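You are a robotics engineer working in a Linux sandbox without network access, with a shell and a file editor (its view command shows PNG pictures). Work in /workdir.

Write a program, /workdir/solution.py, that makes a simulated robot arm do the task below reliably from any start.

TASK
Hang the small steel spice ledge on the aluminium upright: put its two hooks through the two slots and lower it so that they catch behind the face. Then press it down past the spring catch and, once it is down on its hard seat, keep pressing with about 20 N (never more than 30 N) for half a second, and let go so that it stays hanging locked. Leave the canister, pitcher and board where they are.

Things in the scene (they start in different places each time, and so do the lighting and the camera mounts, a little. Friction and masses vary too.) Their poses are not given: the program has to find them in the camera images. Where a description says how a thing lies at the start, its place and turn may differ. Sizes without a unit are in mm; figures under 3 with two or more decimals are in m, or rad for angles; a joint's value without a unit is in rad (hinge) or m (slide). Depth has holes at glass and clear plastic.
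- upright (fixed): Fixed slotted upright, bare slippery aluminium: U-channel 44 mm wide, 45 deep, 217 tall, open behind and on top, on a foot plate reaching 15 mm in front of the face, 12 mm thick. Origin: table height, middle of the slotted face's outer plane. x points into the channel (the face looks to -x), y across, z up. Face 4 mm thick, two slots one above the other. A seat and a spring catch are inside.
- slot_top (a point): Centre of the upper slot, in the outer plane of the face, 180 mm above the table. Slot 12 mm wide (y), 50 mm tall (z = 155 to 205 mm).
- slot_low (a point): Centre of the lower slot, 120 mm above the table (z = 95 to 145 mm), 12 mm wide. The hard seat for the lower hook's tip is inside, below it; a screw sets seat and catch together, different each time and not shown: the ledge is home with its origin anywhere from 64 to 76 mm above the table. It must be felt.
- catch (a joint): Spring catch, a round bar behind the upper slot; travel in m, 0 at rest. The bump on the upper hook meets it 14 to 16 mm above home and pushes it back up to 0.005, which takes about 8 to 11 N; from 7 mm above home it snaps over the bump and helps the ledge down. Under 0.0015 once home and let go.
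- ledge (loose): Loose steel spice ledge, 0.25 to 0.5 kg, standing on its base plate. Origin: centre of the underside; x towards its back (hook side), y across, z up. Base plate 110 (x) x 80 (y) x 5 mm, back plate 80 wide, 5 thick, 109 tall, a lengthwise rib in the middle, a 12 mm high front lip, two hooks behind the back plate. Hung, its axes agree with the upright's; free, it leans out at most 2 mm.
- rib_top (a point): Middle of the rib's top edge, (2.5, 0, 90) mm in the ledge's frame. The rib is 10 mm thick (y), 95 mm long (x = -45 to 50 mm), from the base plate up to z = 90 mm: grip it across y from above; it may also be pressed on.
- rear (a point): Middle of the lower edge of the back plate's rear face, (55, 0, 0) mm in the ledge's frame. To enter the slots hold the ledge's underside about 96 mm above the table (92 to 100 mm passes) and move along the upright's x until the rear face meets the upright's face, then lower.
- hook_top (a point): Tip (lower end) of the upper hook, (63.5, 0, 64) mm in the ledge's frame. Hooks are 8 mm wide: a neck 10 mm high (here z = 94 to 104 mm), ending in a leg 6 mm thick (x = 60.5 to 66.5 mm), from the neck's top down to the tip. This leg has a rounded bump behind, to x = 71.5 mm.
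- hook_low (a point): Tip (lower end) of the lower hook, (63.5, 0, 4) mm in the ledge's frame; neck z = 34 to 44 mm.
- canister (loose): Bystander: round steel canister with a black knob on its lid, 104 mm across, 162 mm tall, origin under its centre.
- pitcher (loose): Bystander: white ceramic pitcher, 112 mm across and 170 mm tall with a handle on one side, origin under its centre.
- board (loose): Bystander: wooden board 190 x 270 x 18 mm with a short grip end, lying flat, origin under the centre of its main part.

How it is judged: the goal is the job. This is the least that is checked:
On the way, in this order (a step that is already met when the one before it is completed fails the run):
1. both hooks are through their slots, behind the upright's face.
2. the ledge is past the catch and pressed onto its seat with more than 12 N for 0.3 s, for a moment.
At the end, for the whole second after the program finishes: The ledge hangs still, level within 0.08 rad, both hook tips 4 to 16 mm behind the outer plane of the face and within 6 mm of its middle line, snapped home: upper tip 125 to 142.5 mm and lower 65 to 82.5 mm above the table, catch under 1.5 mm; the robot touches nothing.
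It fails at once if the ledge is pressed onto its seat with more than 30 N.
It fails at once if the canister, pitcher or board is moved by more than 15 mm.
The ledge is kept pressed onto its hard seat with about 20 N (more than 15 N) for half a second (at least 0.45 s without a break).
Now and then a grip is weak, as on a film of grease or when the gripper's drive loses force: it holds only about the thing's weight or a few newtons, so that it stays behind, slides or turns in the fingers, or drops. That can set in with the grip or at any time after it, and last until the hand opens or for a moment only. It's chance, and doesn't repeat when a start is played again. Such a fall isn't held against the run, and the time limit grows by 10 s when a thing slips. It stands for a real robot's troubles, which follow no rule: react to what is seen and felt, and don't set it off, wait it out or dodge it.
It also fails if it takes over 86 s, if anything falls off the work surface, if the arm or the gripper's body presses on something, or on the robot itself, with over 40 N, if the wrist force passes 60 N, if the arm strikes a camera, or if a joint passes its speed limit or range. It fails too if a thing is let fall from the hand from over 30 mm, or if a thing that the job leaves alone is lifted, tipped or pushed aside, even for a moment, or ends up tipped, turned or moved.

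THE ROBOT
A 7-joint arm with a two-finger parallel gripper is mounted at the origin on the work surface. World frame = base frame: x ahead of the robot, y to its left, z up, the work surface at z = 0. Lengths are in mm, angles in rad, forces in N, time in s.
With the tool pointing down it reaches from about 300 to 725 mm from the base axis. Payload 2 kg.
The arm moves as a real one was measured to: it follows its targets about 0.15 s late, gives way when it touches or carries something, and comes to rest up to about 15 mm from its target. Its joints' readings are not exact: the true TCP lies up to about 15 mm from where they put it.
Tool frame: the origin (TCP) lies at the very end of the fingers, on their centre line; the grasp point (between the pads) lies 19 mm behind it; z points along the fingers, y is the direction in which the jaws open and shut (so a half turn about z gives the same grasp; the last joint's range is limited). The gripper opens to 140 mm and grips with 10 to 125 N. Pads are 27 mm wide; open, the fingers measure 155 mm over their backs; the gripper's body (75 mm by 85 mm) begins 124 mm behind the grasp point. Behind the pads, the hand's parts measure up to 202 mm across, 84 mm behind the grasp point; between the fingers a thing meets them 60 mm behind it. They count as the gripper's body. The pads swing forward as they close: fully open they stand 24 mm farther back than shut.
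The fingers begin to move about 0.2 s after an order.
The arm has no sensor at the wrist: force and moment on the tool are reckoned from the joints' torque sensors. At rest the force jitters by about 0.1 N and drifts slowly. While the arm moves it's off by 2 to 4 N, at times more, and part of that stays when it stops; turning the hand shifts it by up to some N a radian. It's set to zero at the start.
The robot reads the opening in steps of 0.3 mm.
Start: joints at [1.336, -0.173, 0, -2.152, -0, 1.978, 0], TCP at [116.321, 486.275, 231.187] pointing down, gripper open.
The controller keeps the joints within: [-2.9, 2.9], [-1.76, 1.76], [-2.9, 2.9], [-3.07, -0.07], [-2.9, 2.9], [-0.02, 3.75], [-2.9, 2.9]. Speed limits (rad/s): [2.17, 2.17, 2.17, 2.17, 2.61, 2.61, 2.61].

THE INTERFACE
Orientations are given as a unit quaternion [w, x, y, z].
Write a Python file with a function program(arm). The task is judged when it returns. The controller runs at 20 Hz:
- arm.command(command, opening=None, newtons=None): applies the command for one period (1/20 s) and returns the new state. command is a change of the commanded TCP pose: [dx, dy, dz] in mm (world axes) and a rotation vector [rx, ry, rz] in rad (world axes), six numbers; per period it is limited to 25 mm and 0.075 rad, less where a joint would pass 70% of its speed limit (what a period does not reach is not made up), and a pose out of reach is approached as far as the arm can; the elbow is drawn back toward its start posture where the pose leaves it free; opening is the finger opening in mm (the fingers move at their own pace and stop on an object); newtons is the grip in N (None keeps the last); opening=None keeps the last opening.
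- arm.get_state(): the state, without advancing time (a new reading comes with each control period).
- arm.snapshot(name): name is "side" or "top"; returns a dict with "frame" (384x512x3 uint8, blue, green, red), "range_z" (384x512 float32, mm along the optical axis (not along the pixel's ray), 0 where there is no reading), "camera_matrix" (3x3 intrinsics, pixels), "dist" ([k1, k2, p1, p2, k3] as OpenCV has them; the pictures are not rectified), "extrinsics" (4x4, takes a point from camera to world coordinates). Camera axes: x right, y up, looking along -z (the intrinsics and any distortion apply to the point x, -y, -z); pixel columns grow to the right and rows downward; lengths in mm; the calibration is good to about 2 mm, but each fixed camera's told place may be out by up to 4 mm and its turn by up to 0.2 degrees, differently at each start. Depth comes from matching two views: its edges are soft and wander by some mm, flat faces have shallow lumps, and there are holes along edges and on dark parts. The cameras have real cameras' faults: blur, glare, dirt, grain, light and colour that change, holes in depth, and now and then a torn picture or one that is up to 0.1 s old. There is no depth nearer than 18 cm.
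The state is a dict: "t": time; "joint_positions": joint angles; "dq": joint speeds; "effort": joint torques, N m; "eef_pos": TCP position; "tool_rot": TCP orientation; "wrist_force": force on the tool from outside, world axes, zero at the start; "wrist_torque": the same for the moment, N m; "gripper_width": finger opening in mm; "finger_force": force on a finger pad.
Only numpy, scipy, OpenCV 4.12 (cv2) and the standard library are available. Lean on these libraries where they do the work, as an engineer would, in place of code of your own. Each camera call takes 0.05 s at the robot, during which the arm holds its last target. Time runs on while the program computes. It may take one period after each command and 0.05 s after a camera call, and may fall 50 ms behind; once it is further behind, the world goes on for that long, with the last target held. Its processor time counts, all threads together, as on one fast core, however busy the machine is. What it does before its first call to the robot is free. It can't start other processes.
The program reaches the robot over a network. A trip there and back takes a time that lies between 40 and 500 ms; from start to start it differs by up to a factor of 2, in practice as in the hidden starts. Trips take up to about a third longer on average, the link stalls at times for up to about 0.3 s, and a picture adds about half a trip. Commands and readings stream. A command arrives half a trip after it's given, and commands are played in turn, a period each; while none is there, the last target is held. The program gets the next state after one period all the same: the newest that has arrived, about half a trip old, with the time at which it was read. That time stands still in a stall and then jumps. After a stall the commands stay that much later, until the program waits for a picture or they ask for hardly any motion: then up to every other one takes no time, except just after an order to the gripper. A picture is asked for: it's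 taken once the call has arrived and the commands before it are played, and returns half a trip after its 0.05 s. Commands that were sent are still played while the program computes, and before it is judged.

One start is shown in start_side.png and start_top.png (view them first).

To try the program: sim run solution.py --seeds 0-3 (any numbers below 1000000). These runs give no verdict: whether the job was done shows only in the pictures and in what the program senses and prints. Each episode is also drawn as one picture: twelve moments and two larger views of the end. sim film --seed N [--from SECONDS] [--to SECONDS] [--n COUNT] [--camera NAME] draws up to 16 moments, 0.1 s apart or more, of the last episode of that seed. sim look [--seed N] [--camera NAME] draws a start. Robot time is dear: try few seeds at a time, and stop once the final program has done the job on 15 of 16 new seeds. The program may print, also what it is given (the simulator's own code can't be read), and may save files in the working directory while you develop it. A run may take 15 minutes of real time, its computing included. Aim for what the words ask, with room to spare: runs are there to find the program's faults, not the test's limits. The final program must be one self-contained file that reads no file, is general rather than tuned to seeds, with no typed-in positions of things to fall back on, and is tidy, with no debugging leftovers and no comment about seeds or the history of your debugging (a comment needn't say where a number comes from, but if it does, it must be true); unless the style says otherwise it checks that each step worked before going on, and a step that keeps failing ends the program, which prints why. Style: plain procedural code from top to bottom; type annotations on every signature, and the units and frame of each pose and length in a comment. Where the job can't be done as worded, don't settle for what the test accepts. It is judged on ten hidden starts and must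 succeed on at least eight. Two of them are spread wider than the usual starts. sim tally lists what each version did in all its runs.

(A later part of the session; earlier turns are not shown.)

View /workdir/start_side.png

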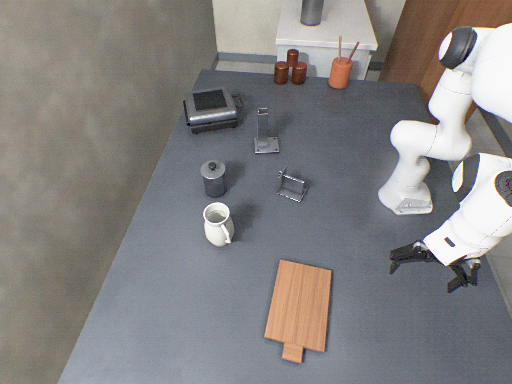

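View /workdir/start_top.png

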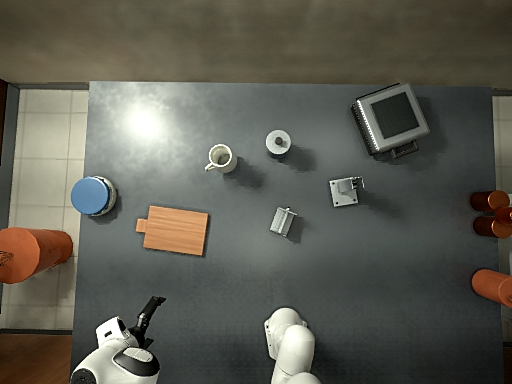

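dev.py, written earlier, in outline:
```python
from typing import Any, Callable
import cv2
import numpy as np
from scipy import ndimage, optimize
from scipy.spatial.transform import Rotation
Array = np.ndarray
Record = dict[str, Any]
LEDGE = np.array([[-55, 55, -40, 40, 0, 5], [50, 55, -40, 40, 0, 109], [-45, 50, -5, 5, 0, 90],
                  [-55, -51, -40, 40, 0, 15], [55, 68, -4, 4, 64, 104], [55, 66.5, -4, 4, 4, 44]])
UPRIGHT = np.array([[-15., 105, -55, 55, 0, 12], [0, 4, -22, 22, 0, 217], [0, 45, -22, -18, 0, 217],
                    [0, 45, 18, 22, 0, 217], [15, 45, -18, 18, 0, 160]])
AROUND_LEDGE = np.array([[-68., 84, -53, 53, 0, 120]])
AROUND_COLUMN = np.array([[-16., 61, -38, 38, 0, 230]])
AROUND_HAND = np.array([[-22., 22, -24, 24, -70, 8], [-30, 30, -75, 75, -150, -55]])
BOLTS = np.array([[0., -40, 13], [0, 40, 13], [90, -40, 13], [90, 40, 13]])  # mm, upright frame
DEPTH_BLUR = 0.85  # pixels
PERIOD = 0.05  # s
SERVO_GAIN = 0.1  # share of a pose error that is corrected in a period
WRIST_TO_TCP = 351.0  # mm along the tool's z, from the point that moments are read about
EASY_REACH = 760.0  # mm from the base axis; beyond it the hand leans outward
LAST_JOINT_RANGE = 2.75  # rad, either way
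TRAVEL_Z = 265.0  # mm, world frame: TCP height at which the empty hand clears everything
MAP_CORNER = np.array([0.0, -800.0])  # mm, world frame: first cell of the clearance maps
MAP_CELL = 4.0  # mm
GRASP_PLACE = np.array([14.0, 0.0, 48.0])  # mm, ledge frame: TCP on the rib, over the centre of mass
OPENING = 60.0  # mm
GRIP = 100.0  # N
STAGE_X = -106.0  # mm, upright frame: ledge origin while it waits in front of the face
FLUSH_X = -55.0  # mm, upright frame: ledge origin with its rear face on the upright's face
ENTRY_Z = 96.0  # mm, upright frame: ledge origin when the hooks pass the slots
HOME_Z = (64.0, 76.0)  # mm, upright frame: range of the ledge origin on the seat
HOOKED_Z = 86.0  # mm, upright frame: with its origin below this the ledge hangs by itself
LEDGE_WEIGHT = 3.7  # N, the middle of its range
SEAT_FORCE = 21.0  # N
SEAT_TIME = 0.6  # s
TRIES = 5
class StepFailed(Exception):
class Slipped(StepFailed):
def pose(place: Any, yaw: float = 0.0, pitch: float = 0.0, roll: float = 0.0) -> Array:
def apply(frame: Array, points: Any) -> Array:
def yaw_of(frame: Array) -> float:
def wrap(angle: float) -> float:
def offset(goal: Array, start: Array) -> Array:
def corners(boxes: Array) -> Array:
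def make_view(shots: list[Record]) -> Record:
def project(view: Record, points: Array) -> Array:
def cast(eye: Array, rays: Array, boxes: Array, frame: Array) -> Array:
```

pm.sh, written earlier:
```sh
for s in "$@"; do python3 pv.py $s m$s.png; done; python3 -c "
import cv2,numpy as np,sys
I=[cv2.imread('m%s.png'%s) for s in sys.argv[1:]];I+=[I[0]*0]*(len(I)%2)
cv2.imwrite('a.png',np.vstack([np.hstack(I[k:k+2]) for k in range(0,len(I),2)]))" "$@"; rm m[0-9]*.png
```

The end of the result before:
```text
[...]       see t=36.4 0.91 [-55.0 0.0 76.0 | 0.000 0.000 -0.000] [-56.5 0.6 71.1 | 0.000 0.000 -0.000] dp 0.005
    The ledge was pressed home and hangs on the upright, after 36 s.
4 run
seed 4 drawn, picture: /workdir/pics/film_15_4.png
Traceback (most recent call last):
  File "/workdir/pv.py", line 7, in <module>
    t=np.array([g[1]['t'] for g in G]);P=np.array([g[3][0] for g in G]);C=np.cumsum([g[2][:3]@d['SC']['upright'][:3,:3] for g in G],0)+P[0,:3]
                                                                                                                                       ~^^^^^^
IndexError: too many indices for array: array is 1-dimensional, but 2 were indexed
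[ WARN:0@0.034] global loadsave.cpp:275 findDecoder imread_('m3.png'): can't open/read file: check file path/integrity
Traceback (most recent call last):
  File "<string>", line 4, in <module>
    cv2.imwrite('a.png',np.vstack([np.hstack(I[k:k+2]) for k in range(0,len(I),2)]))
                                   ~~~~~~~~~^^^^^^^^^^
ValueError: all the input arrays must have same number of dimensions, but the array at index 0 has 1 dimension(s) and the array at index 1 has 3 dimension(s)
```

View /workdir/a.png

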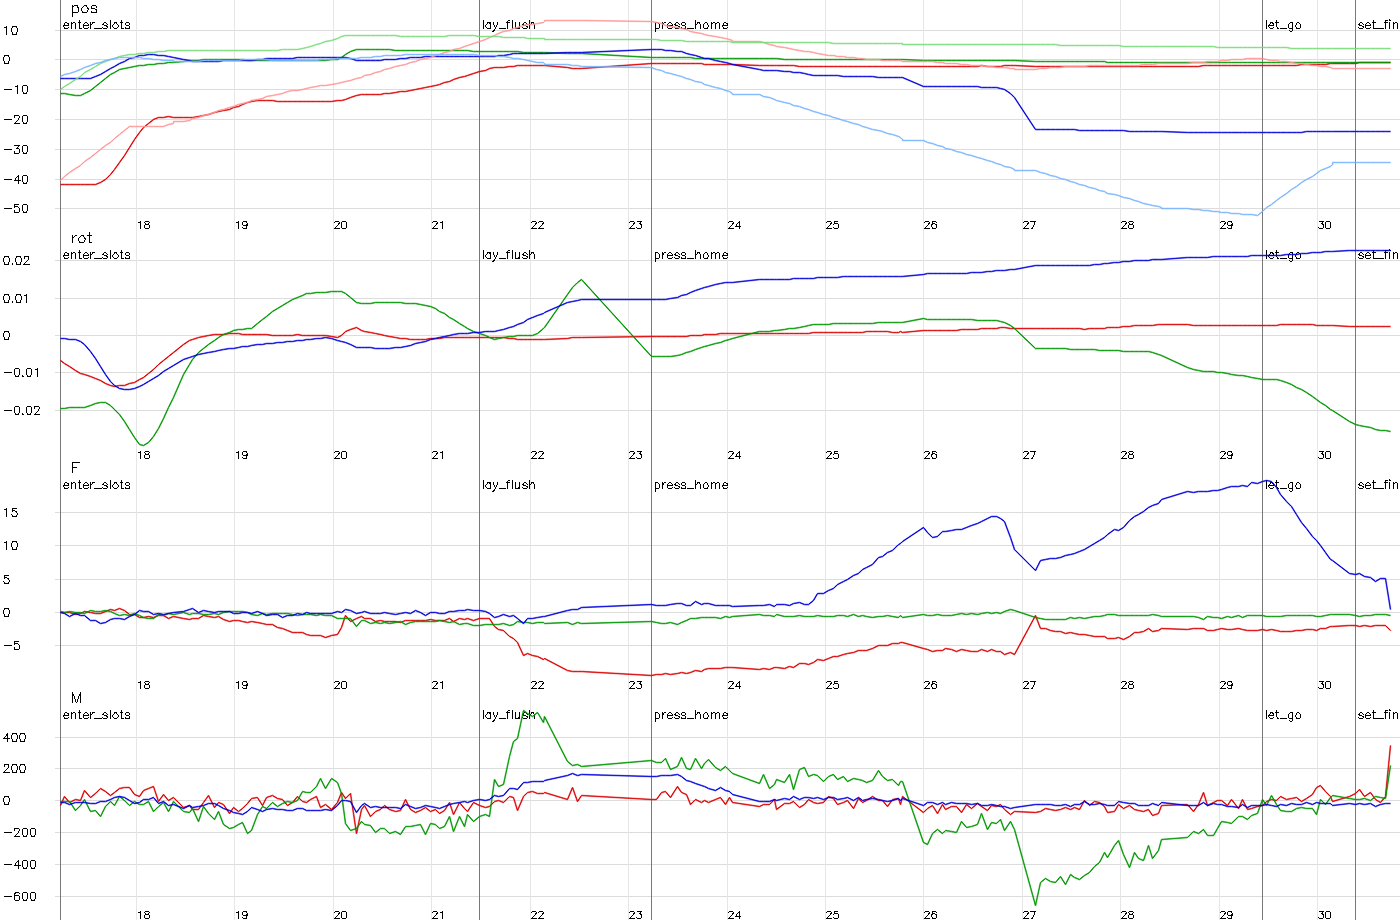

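```bash
cd /workdir; bash pm.sh 1 2 4; cat > v8.py <<'E'
from dev import *
import pickle,time
ims=[]
for i in range(8):
    d=pickle.load(open(f'data/s{i}.pkl','rb'));vs=[make_view(d[c][:3]) for c in('top','side')];U=find_upright(vs);L=find_ledge(vs,U);sc=survey(vs,U,L)
    g,s,f=choose_grasp(L,U);g[2]=s[2]
    im=cv2.cvtColor(np.where(sc['air_room']==0,0,np.where(sc['table_room']==0,170,255)).astype(np.uint8),8);im=cv2.resize(im,None,fx=4,fy=4,interpolation=0)
    try:t=time.process_time();P=plan_carry(sc,g,s,f);print(time.process_time()-t)
    except StepFailed:P=np.array([g,s,s,s])
    for p in list(P[::3])+[P[-1]]:
        q=apply(pose(p[:3],p[3]+f),np.array([[-55,-40,0],[55,-40,0],[55,0,0],[72,0,0],[55,0,0],[55,40,0],[-55,40,0]])-GRASP_PLACE)[:,:2]-MAP_CORNER
        cv2.polylines(im,[q[:,::-1].astype(np.int32)],True,(0,0,255))
    ims.append(cv2.resize(im[350:1000,350:1150][::-1,::-1],None,fx=.55,fy=.55,interpolation=3))
cv2.imwrite('b.png',np.vstack([np.hstack(ims[:4]),np.hstack(ims[4:])]))
E
OPENBLAS_NUM_THREADS=1 python3 v8.py | grep -v -e UP -e LEDGE
```

View /workdir/a.png

View /workdir/b.png

```text
  plan [-5.400e+01  1.050e+02  3.000e-01  1.365e+02 -1.530e+01  1.000e-01] 32.5 r 724.0
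0.03235381999999998
  plan [-32.1  29.4   0.   82.3  -1.5  -0. ] 33.5 r 628.0
0.04353394999999993
  plan [  50.7 -162.9   -1.4  181.5   -9.1   -0.5] 32.7 r 755.0
0.04808298
  plan [-1.430e+01 -1.415e+02 -3.000e-01 -3.680e+02  3.690e+02 -1.500e+00] 14.1 r 760.0
  plan [-1.210e+01  1.620e+01 -1.000e-01  1.820e+02 -1.026e+02 -5.000e-01] 32.8 r 736.0
0.027227500000000182
  plan [ 9.30e+00 -5.06e+01  1.00e-01  1.40e+02  2.62e+01 -4.00e-01] 33.8 r 781.0
0.05138690999999973
  plan [-31.5  49.    0.3 110.7 -74.5  -0.5] 34.5 r 680.0
0.03560952999999989
  plan [-33.8  35.2   0.1  91.  -16.1   0. ] 32.9 r 584.0
0.03567651999999999
```

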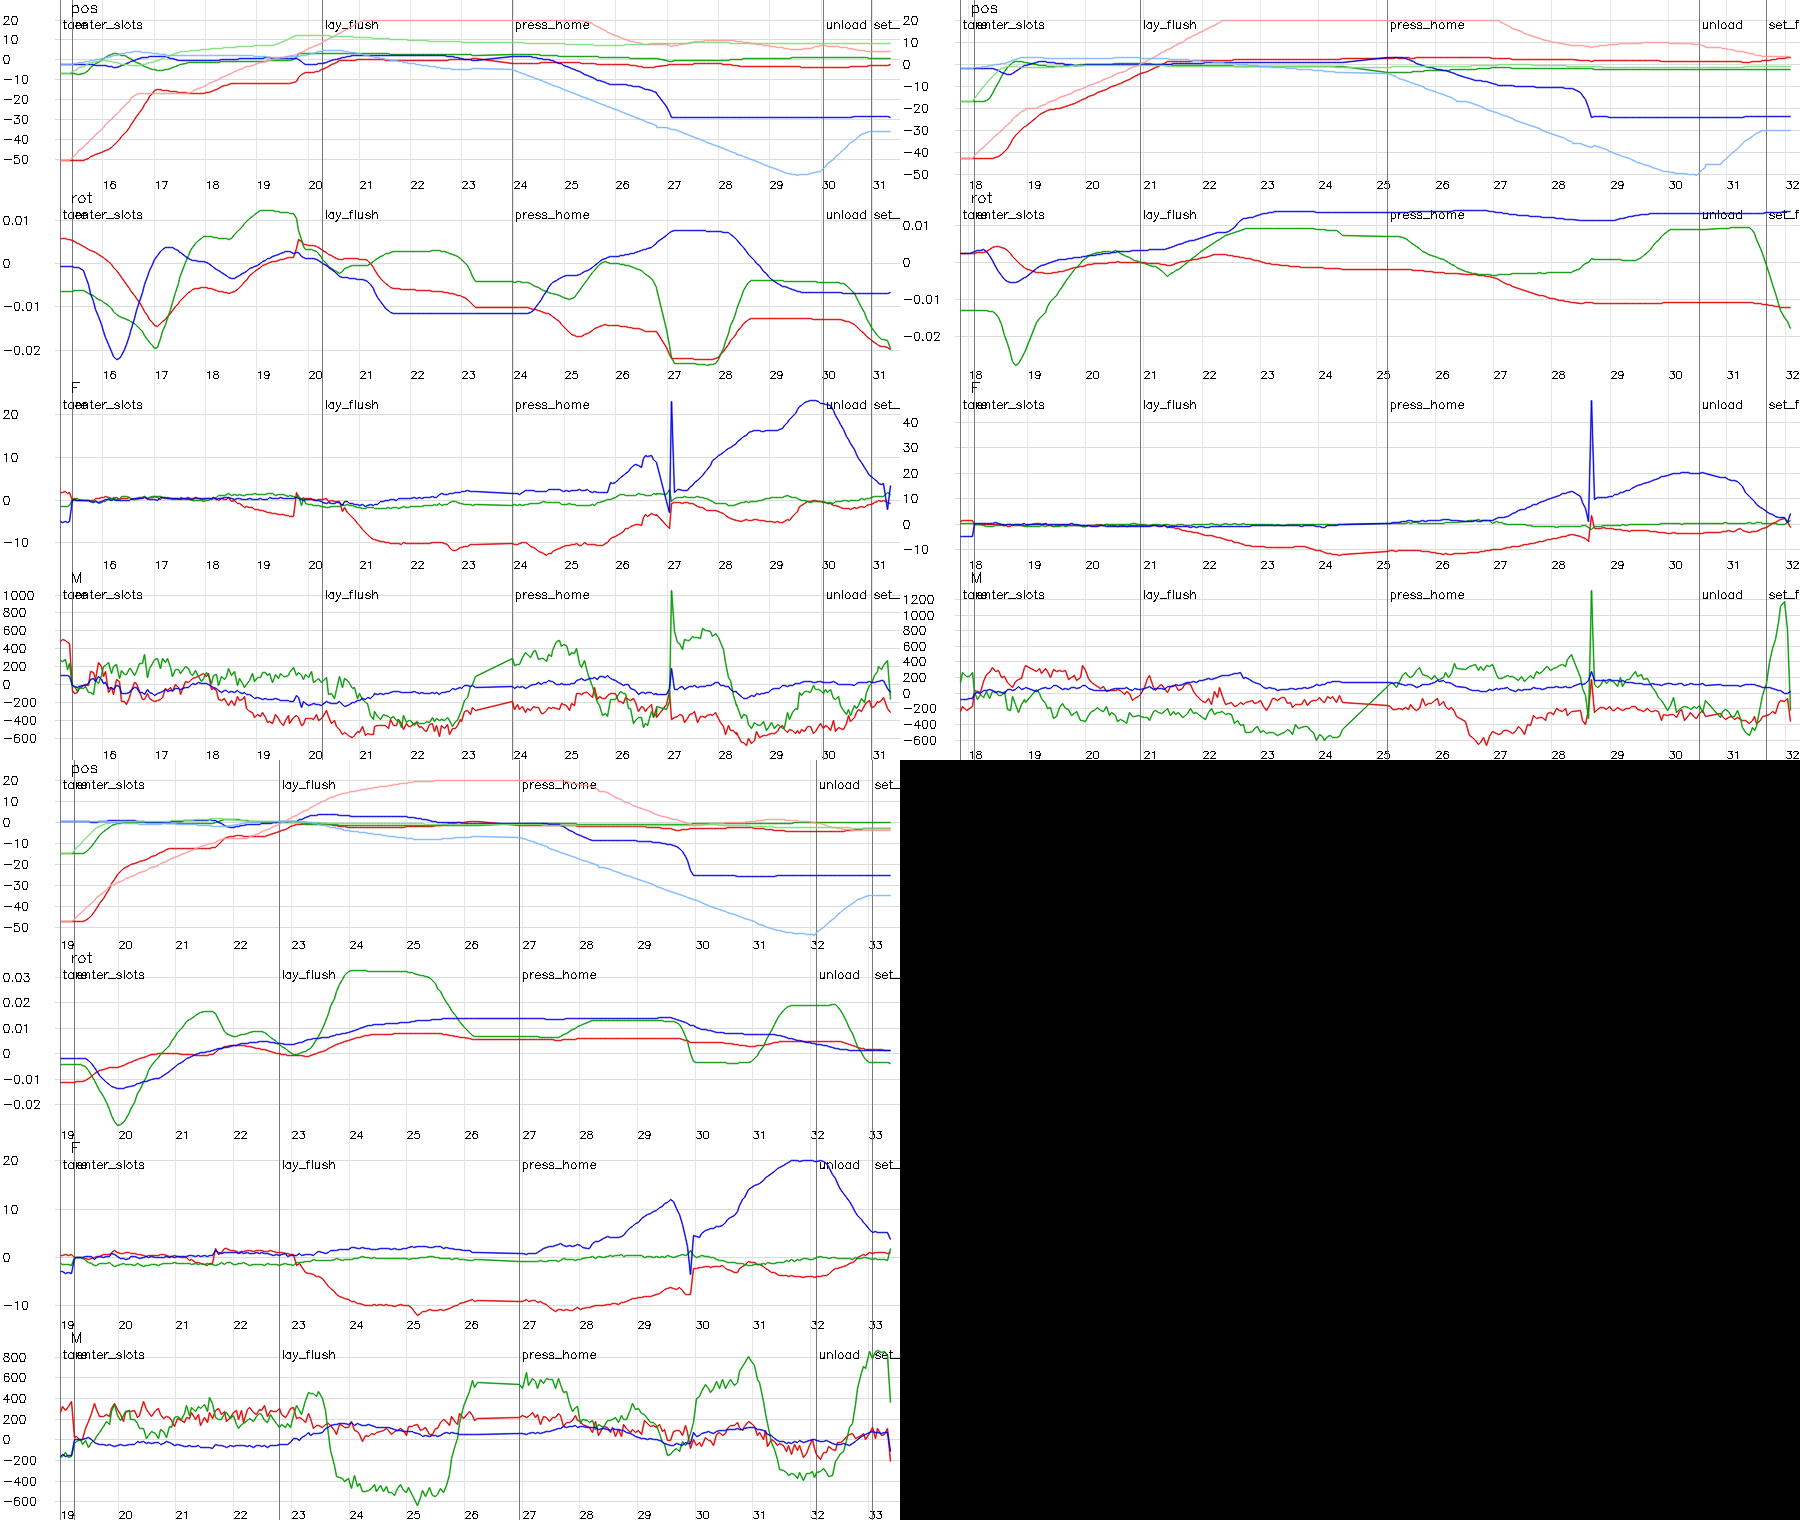

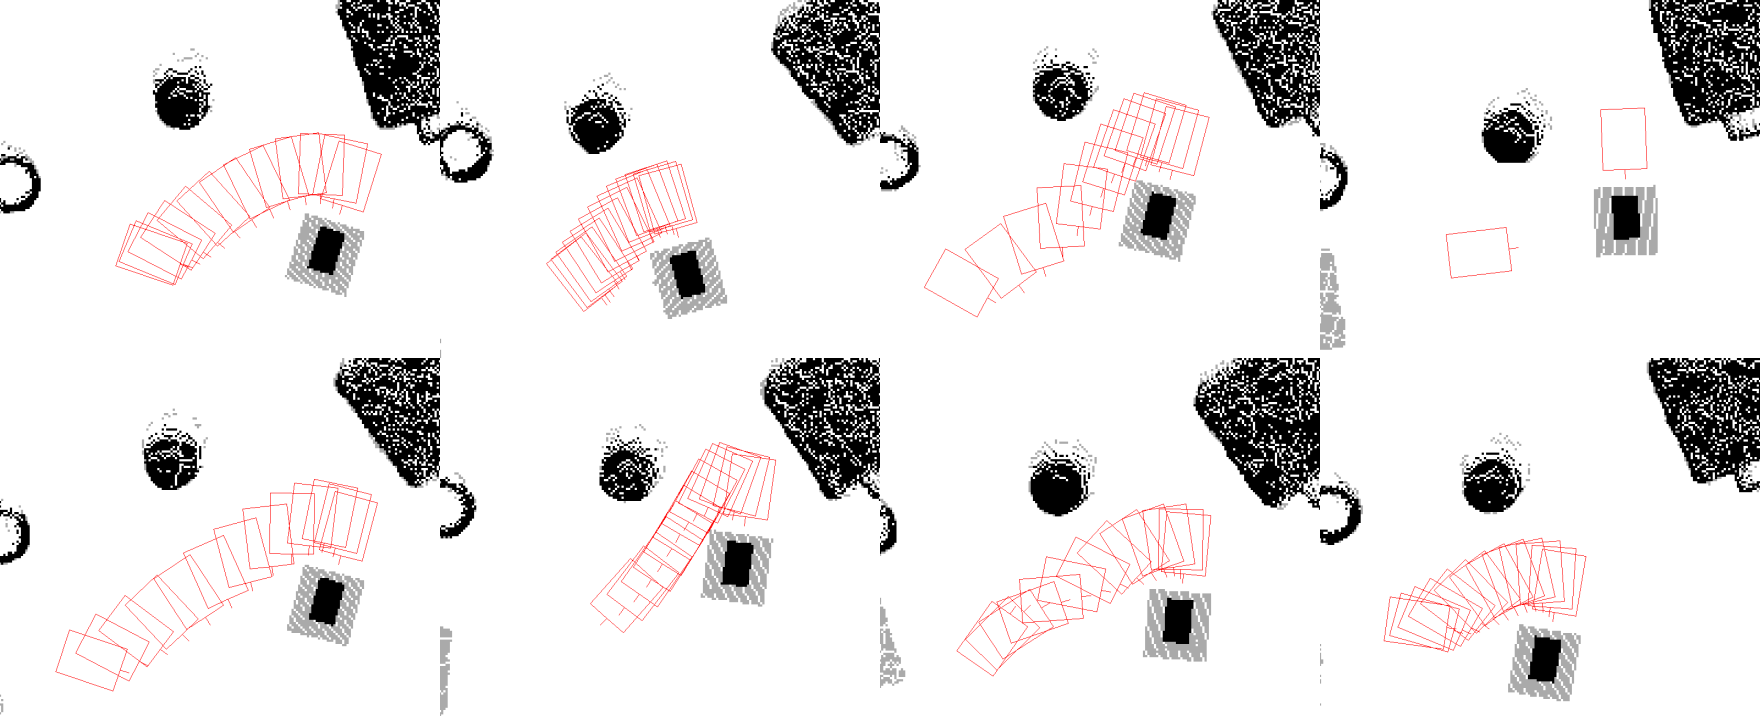

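```bash
cd /workdir; cat > sn.py <<'E'
import pickle,sys,numpy as np
for n in sys.argv[1:]:
    d=pickle.load(open('data/r%s.pkl'%n,'rb'));G=[g for g in d['LOG'] if g[0] in('press_home','pass_catch') and g[3] is not None]
    z=np.array([g[3][0][2] for g in G]);c=np.cumsum([g[2][2] for g in G])+z[0];k=np.argmax(z<z[-1]+1.5);print(n)
    for i in range(max(k-26,1),k+6):print('%.2f h=%.2f dz=%.2f cmd=%.1f Fz=%.1f Fx=%.1f'%(G[i][1]['t'],z[i]-z[-1],z[i]-z[i-1],c[i]-z[-1],G[i][3][1][2],G[i][3][1][0]))
E
python3 sn.py 1 2 4
```

```text
1
25.79 h=17.59 dz=-0.39 cmd=12.2 Fz=1.8 Fx=-10.1
25.84 h=17.22 dz=-0.37 cmd=11.7 Fz=1.7 Fx=-9.9
25.89 h=16.81 dz=-0.41 cmd=11.2 Fz=4.1 Fx=-9.0
25.94 h=16.75 dz=-0.06 cmd=10.7 Fz=3.9 Fx=-8.8
25.98 h=16.74 dz=-0.01 cmd=10.2 Fz=4.1 Fx=-8.6
26.04 h=16.70 dz=-0.05 cmd=9.7 Fz=4.9 Fx=-8.1
26.09 h=16.64 dz=-0.06 cmd=9.2 Fz=5.4 Fx=-7.8
26.14 h=16.56 dz=-0.09 cmd=8.7 Fz=5.6 Fx=-7.3
26.19 h=16.41 dz=-0.15 cmd=8.2 Fz=6.1 Fx=-6.7
26.24 h=16.20 dz=-0.21 cmd=7.7 Fz=6.7 Fx=-6.6
26.28 h=16.01 dz=-0.19 cmd=7.2 Fz=7.4 Fx=-6.2
26.34 h=15.73 dz=-0.28 cmd=6.7 Fz=8.1 Fx=-6.1
26.39 h=15.50 dz=-0.23 cmd=6.2 Fz=8.3 Fx=-5.7
26.43 h=15.35 dz=-0.16 cmd=5.7 Fz=8.1 Fx=-5.7
26.49 h=15.00 dz=-0.34 cmd=5.2 Fz=7.6 Fx=-6.0
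26.54 h=14.54 dz=-0.46 cmd=4.7 Fz=9.7 Fx=-4.1
26.58 h=14.22 dz=-0.33 cmd=4.2 Fz=10.5 Fx=-3.4
26.62 h=14.02 dz=-0.20 cmd=3.7 Fz=10.1 Fx=-3.8
26.69 h=13.60 dz=-0.42 cmd=3.2 Fz=10.3 Fx=-3.2
26.74 h=13.11 dz=-0.49 cmd=2.7 Fz=9.4 Fx=-3.3
26.79 h=12.35 dz=-0.76 cmd=2.2 Fz=8.9 Fx=-3.5
26.80 h=12.19 dz=-0.16 cmd=1.7 Fz=8.7 Fx=-3.4
26.80 h=12.19 dz=0.00 cmd=1.2 Fz=8.7 Fx=-3.4
26.80 h=12.19 dz=0.00 cmd=1.2 Fz=8.7 Fx=-3.4
26.99 h=5.44 dz=-6.75 cmd=1.2 Fz=-0.3 Fx=-6.0
27.04 h=2.71 dz=-2.73 cmd=0.7 Fz=-3.0 Fx=-6.6
27.09 h=0.01 dz=-2.69 cmd=0.2 Fz=23.0 Fx=-0.7
27.14 h=0.24 dz=0.23 cmd=0.4 Fz=1.7 Fx=-0.5
27.19 h=0.25 dz=0.00 cmd=-0.1 Fz=2.5 Fx=-0.7
27.24 h=0.24 dz=-0.01 cmd=-0.6 Fz=2.4 Fx=-0.6
27.29 h=0.24 dz=-0.00 cmd=-1.1 Fz=2.2 Fx=-0.7
27.33 h=0.25 dz=0.01 cmd=-1.6 Fz=2.3 Fx=-0.5
2
27.38 h=14.24 dz=-0.17 cmd=5.9 Fz=4.7 Fx=-8.7
27.43 h=14.17 dz=-0.07 cmd=5.4 Fz=5.3 Fx=-8.6
27.48 h=14.15 dz=-0.02 cmd=4.9 Fz=5.6 Fx=-8.3
27.53 h=14.08 dz=-0.07 cmd=4.4 Fz=5.9 Fx=-8.2
27.58 h=14.01 dz=-0.07 cmd=3.9 Fz=6.4 Fx=-7.9
27.63 h=13.97 dz=-0.04 cmd=3.4 Fz=6.9 Fx=-7.6
27.68 h=13.91 dz=-0.06 cmd=2.9 Fz=7.6 Fx=-7.5
27.73 h=13.86 dz=-0.05 cmd=2.4 Fz=7.9 Fx=-7.1
27.78 h=13.81 dz=-0.05 cmd=1.9 Fz=8.5 Fx=-7.0
27.83 h=13.75 dz=-0.05 cmd=1.4 Fz=8.9 Fx=-6.8
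27.88 h=13.70 dz=-0.05 cmd=0.9 Fz=9.3 Fx=-6.4
27.93 h=13.66 dz=-0.04 cmd=0.4 Fz=9.5 Fx=-6.2
27.98 h=13.61 dz=-0.05 cmd=-0.1 Fz=9.9 Fx=-6.1
28.03 h=13.57 dz=-0.05 cmd=-0.6 Fz=10.4 Fx=-5.8
28.08 h=13.52 dz=-0.04 cmd=-1.1 Fz=10.9 Fx=-5.5
28.13 h=13.48 dz=-0.04 cmd=-1.6 Fz=11.2 Fx=-5.3
28.18 h=13.45 dz=-0.03 cmd=-2.1 Fz=11.9 Fx=-5.0
28.23 h=13.43 dz=-0.03 cmd=-2.6 Fz=12.0 Fx=-4.9
28.27 h=13.36 dz=-0.07 cmd=-3.1 Fz=12.4 Fx=-4.4
28.33 h=13.25 dz=-0.10 cmd=-3.6 Fz=13.0 Fx=-4.0
28.36 h=13.17 dz=-0.08 cmd=-4.1 Fz=12.9 Fx=-4.0
28.36 h=13.17 dz=0.00 cmd=-4.6 Fz=12.9 Fx=-4.0
28.48 h=11.61 dz=-1.57 cmd=-4.6 Fz=10.8 Fx=-4.8
28.53 h=10.12 dz=-1.49 cmd=-5.1 Fz=8.6 Fx=-5.2
28.57 h=8.28 dz=-1.84 cmd=-5.6 Fz=6.3 Fx=-5.6
28.63 h=4.45 dz=-3.82 cmd=-6.1 Fz=1.1 Fx=-6.7
28.68 h=0.06 dz=-4.40 cmd=-6.6 Fz=48.8 Fx=3.3
28.73 h=0.34 dz=0.28 cmd=-5.6 Fz=9.8 Fx=-1.6
28.78 h=0.34 dz=0.00 cmd=-6.1 Fz=10.5 Fx=-1.7
28.83 h=0.34 dz=-0.01 cmd=-6.6 Fz=10.6 Fx=-1.7
28.88 h=0.34 dz=0.01 cmd=-7.1 Fz=10.6 Fx=-1.4
28.93 h=0.34 dz=0.00 cmd=-7.6 Fz=10.4 Fx=-1.6
4
28.68 h=16.71 dz=0.00 cmd=7.6 Fz=4.2 Fx=-9.7
28.73 h=16.70 dz=-0.01 cmd=7.1 Fz=4.4 Fx=-9.4
28.76 h=16.67 dz=-0.03 cmd=6.6 Fz=4.5 Fx=-9.4
28.82 h=16.61 dz=-0.06 cmd=6.1 Fz=5.2 Fx=-9.3
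28.88 h=16.56 dz=-0.05 cmd=5.6 Fz=6.1 Fx=-8.8
28.92 h=16.52 dz=-0.04 cmd=5.1 Fz=6.5 Fx=-8.5
28.97 h=16.46 dz=-0.06 cmd=4.6 Fz=7.0 Fx=-8.5
29.02 h=16.37 dz=-0.09 cmd=4.1 Fz=7.3 Fx=-8.4
29.07 h=16.26 dz=-0.11 cmd=3.6 Fz=8.0 Fx=-8.4
29.12 h=16.15 dz=-0.11 cmd=3.1 Fz=8.4 Fx=-8.2
29.18 h=16.05 dz=-0.10 cmd=2.6 Fz=8.9 Fx=-8.2
29.23 h=15.96 dz=-0.09 cmd=2.1 Fz=9.1 Fx=-8.1
29.27 h=15.86 dz=-0.10 cmd=1.6 Fz=9.4 Fx=-7.8
29.32 h=15.72 dz=-0.13 cmd=1.1 Fz=9.8 Fx=-7.7
29.38 h=15.54 dz=-0.19 cmd=0.6 Fz=10.4 Fx=-7.5
29.43 h=15.33 dz=-0.21 cmd=0.1 Fz=10.6 Fx=-7.2
29.48 h=15.11 dz=-0.22 cmd=-0.4 Fz=11.2 Fx=-6.7
29.52 h=14.92 dz=-0.20 cmd=-0.9 Fz=11.3 Fx=-6.6
29.57 h=14.64 dz=-0.28 cmd=-1.4 Fz=12.0 Fx=-6.2
29.62 h=14.41 dz=-0.23 cmd=-1.9 Fz=11.6 Fx=-6.5
29.68 h=13.98 dz=-0.43 cmd=-2.4 Fz=10.2 Fx=-6.7
29.73 h=13.00 dz=-0.98 cmd=-2.9 Fz=9.0 Fx=-6.3
29.77 h=11.40 dz=-1.60 cmd=-3.4 Fz=6.9 Fx=-6.9
29.82 h=9.18 dz=-2.22 cmd=-3.9 Fz=4.0 Fx=-7.7
29.86 h=7.28 dz=-1.90 cmd=-4.4 Fz=2.2 Fx=-7.8
29.93 h=2.22 dz=-5.05 cmd=-4.9 Fz=-3.7 Fx=-7.8
29.98 h=0.01 dz=-2.21 cmd=-5.4 Fz=4.6 Fx=-2.2
30.02 h=0.11 dz=0.10 cmd=-5.9 Fz=4.3 Fx=-2.4
30.07 h=0.11 dz=0.00 cmd=-6.4 Fz=4.2 Fx=-2.2
30.12 h=0.09 dz=-0.02 cmd=-6.9 Fz=4.9 Fx=-2.0
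30.18 h=0.07 dz=-0.03 cmd=-7.4 Fz=5.5 Fx=-1.8
30.23 h=0.06 dz=-0.01 cmd=-7.9 Fz=5.7 Fx=-1.9
```

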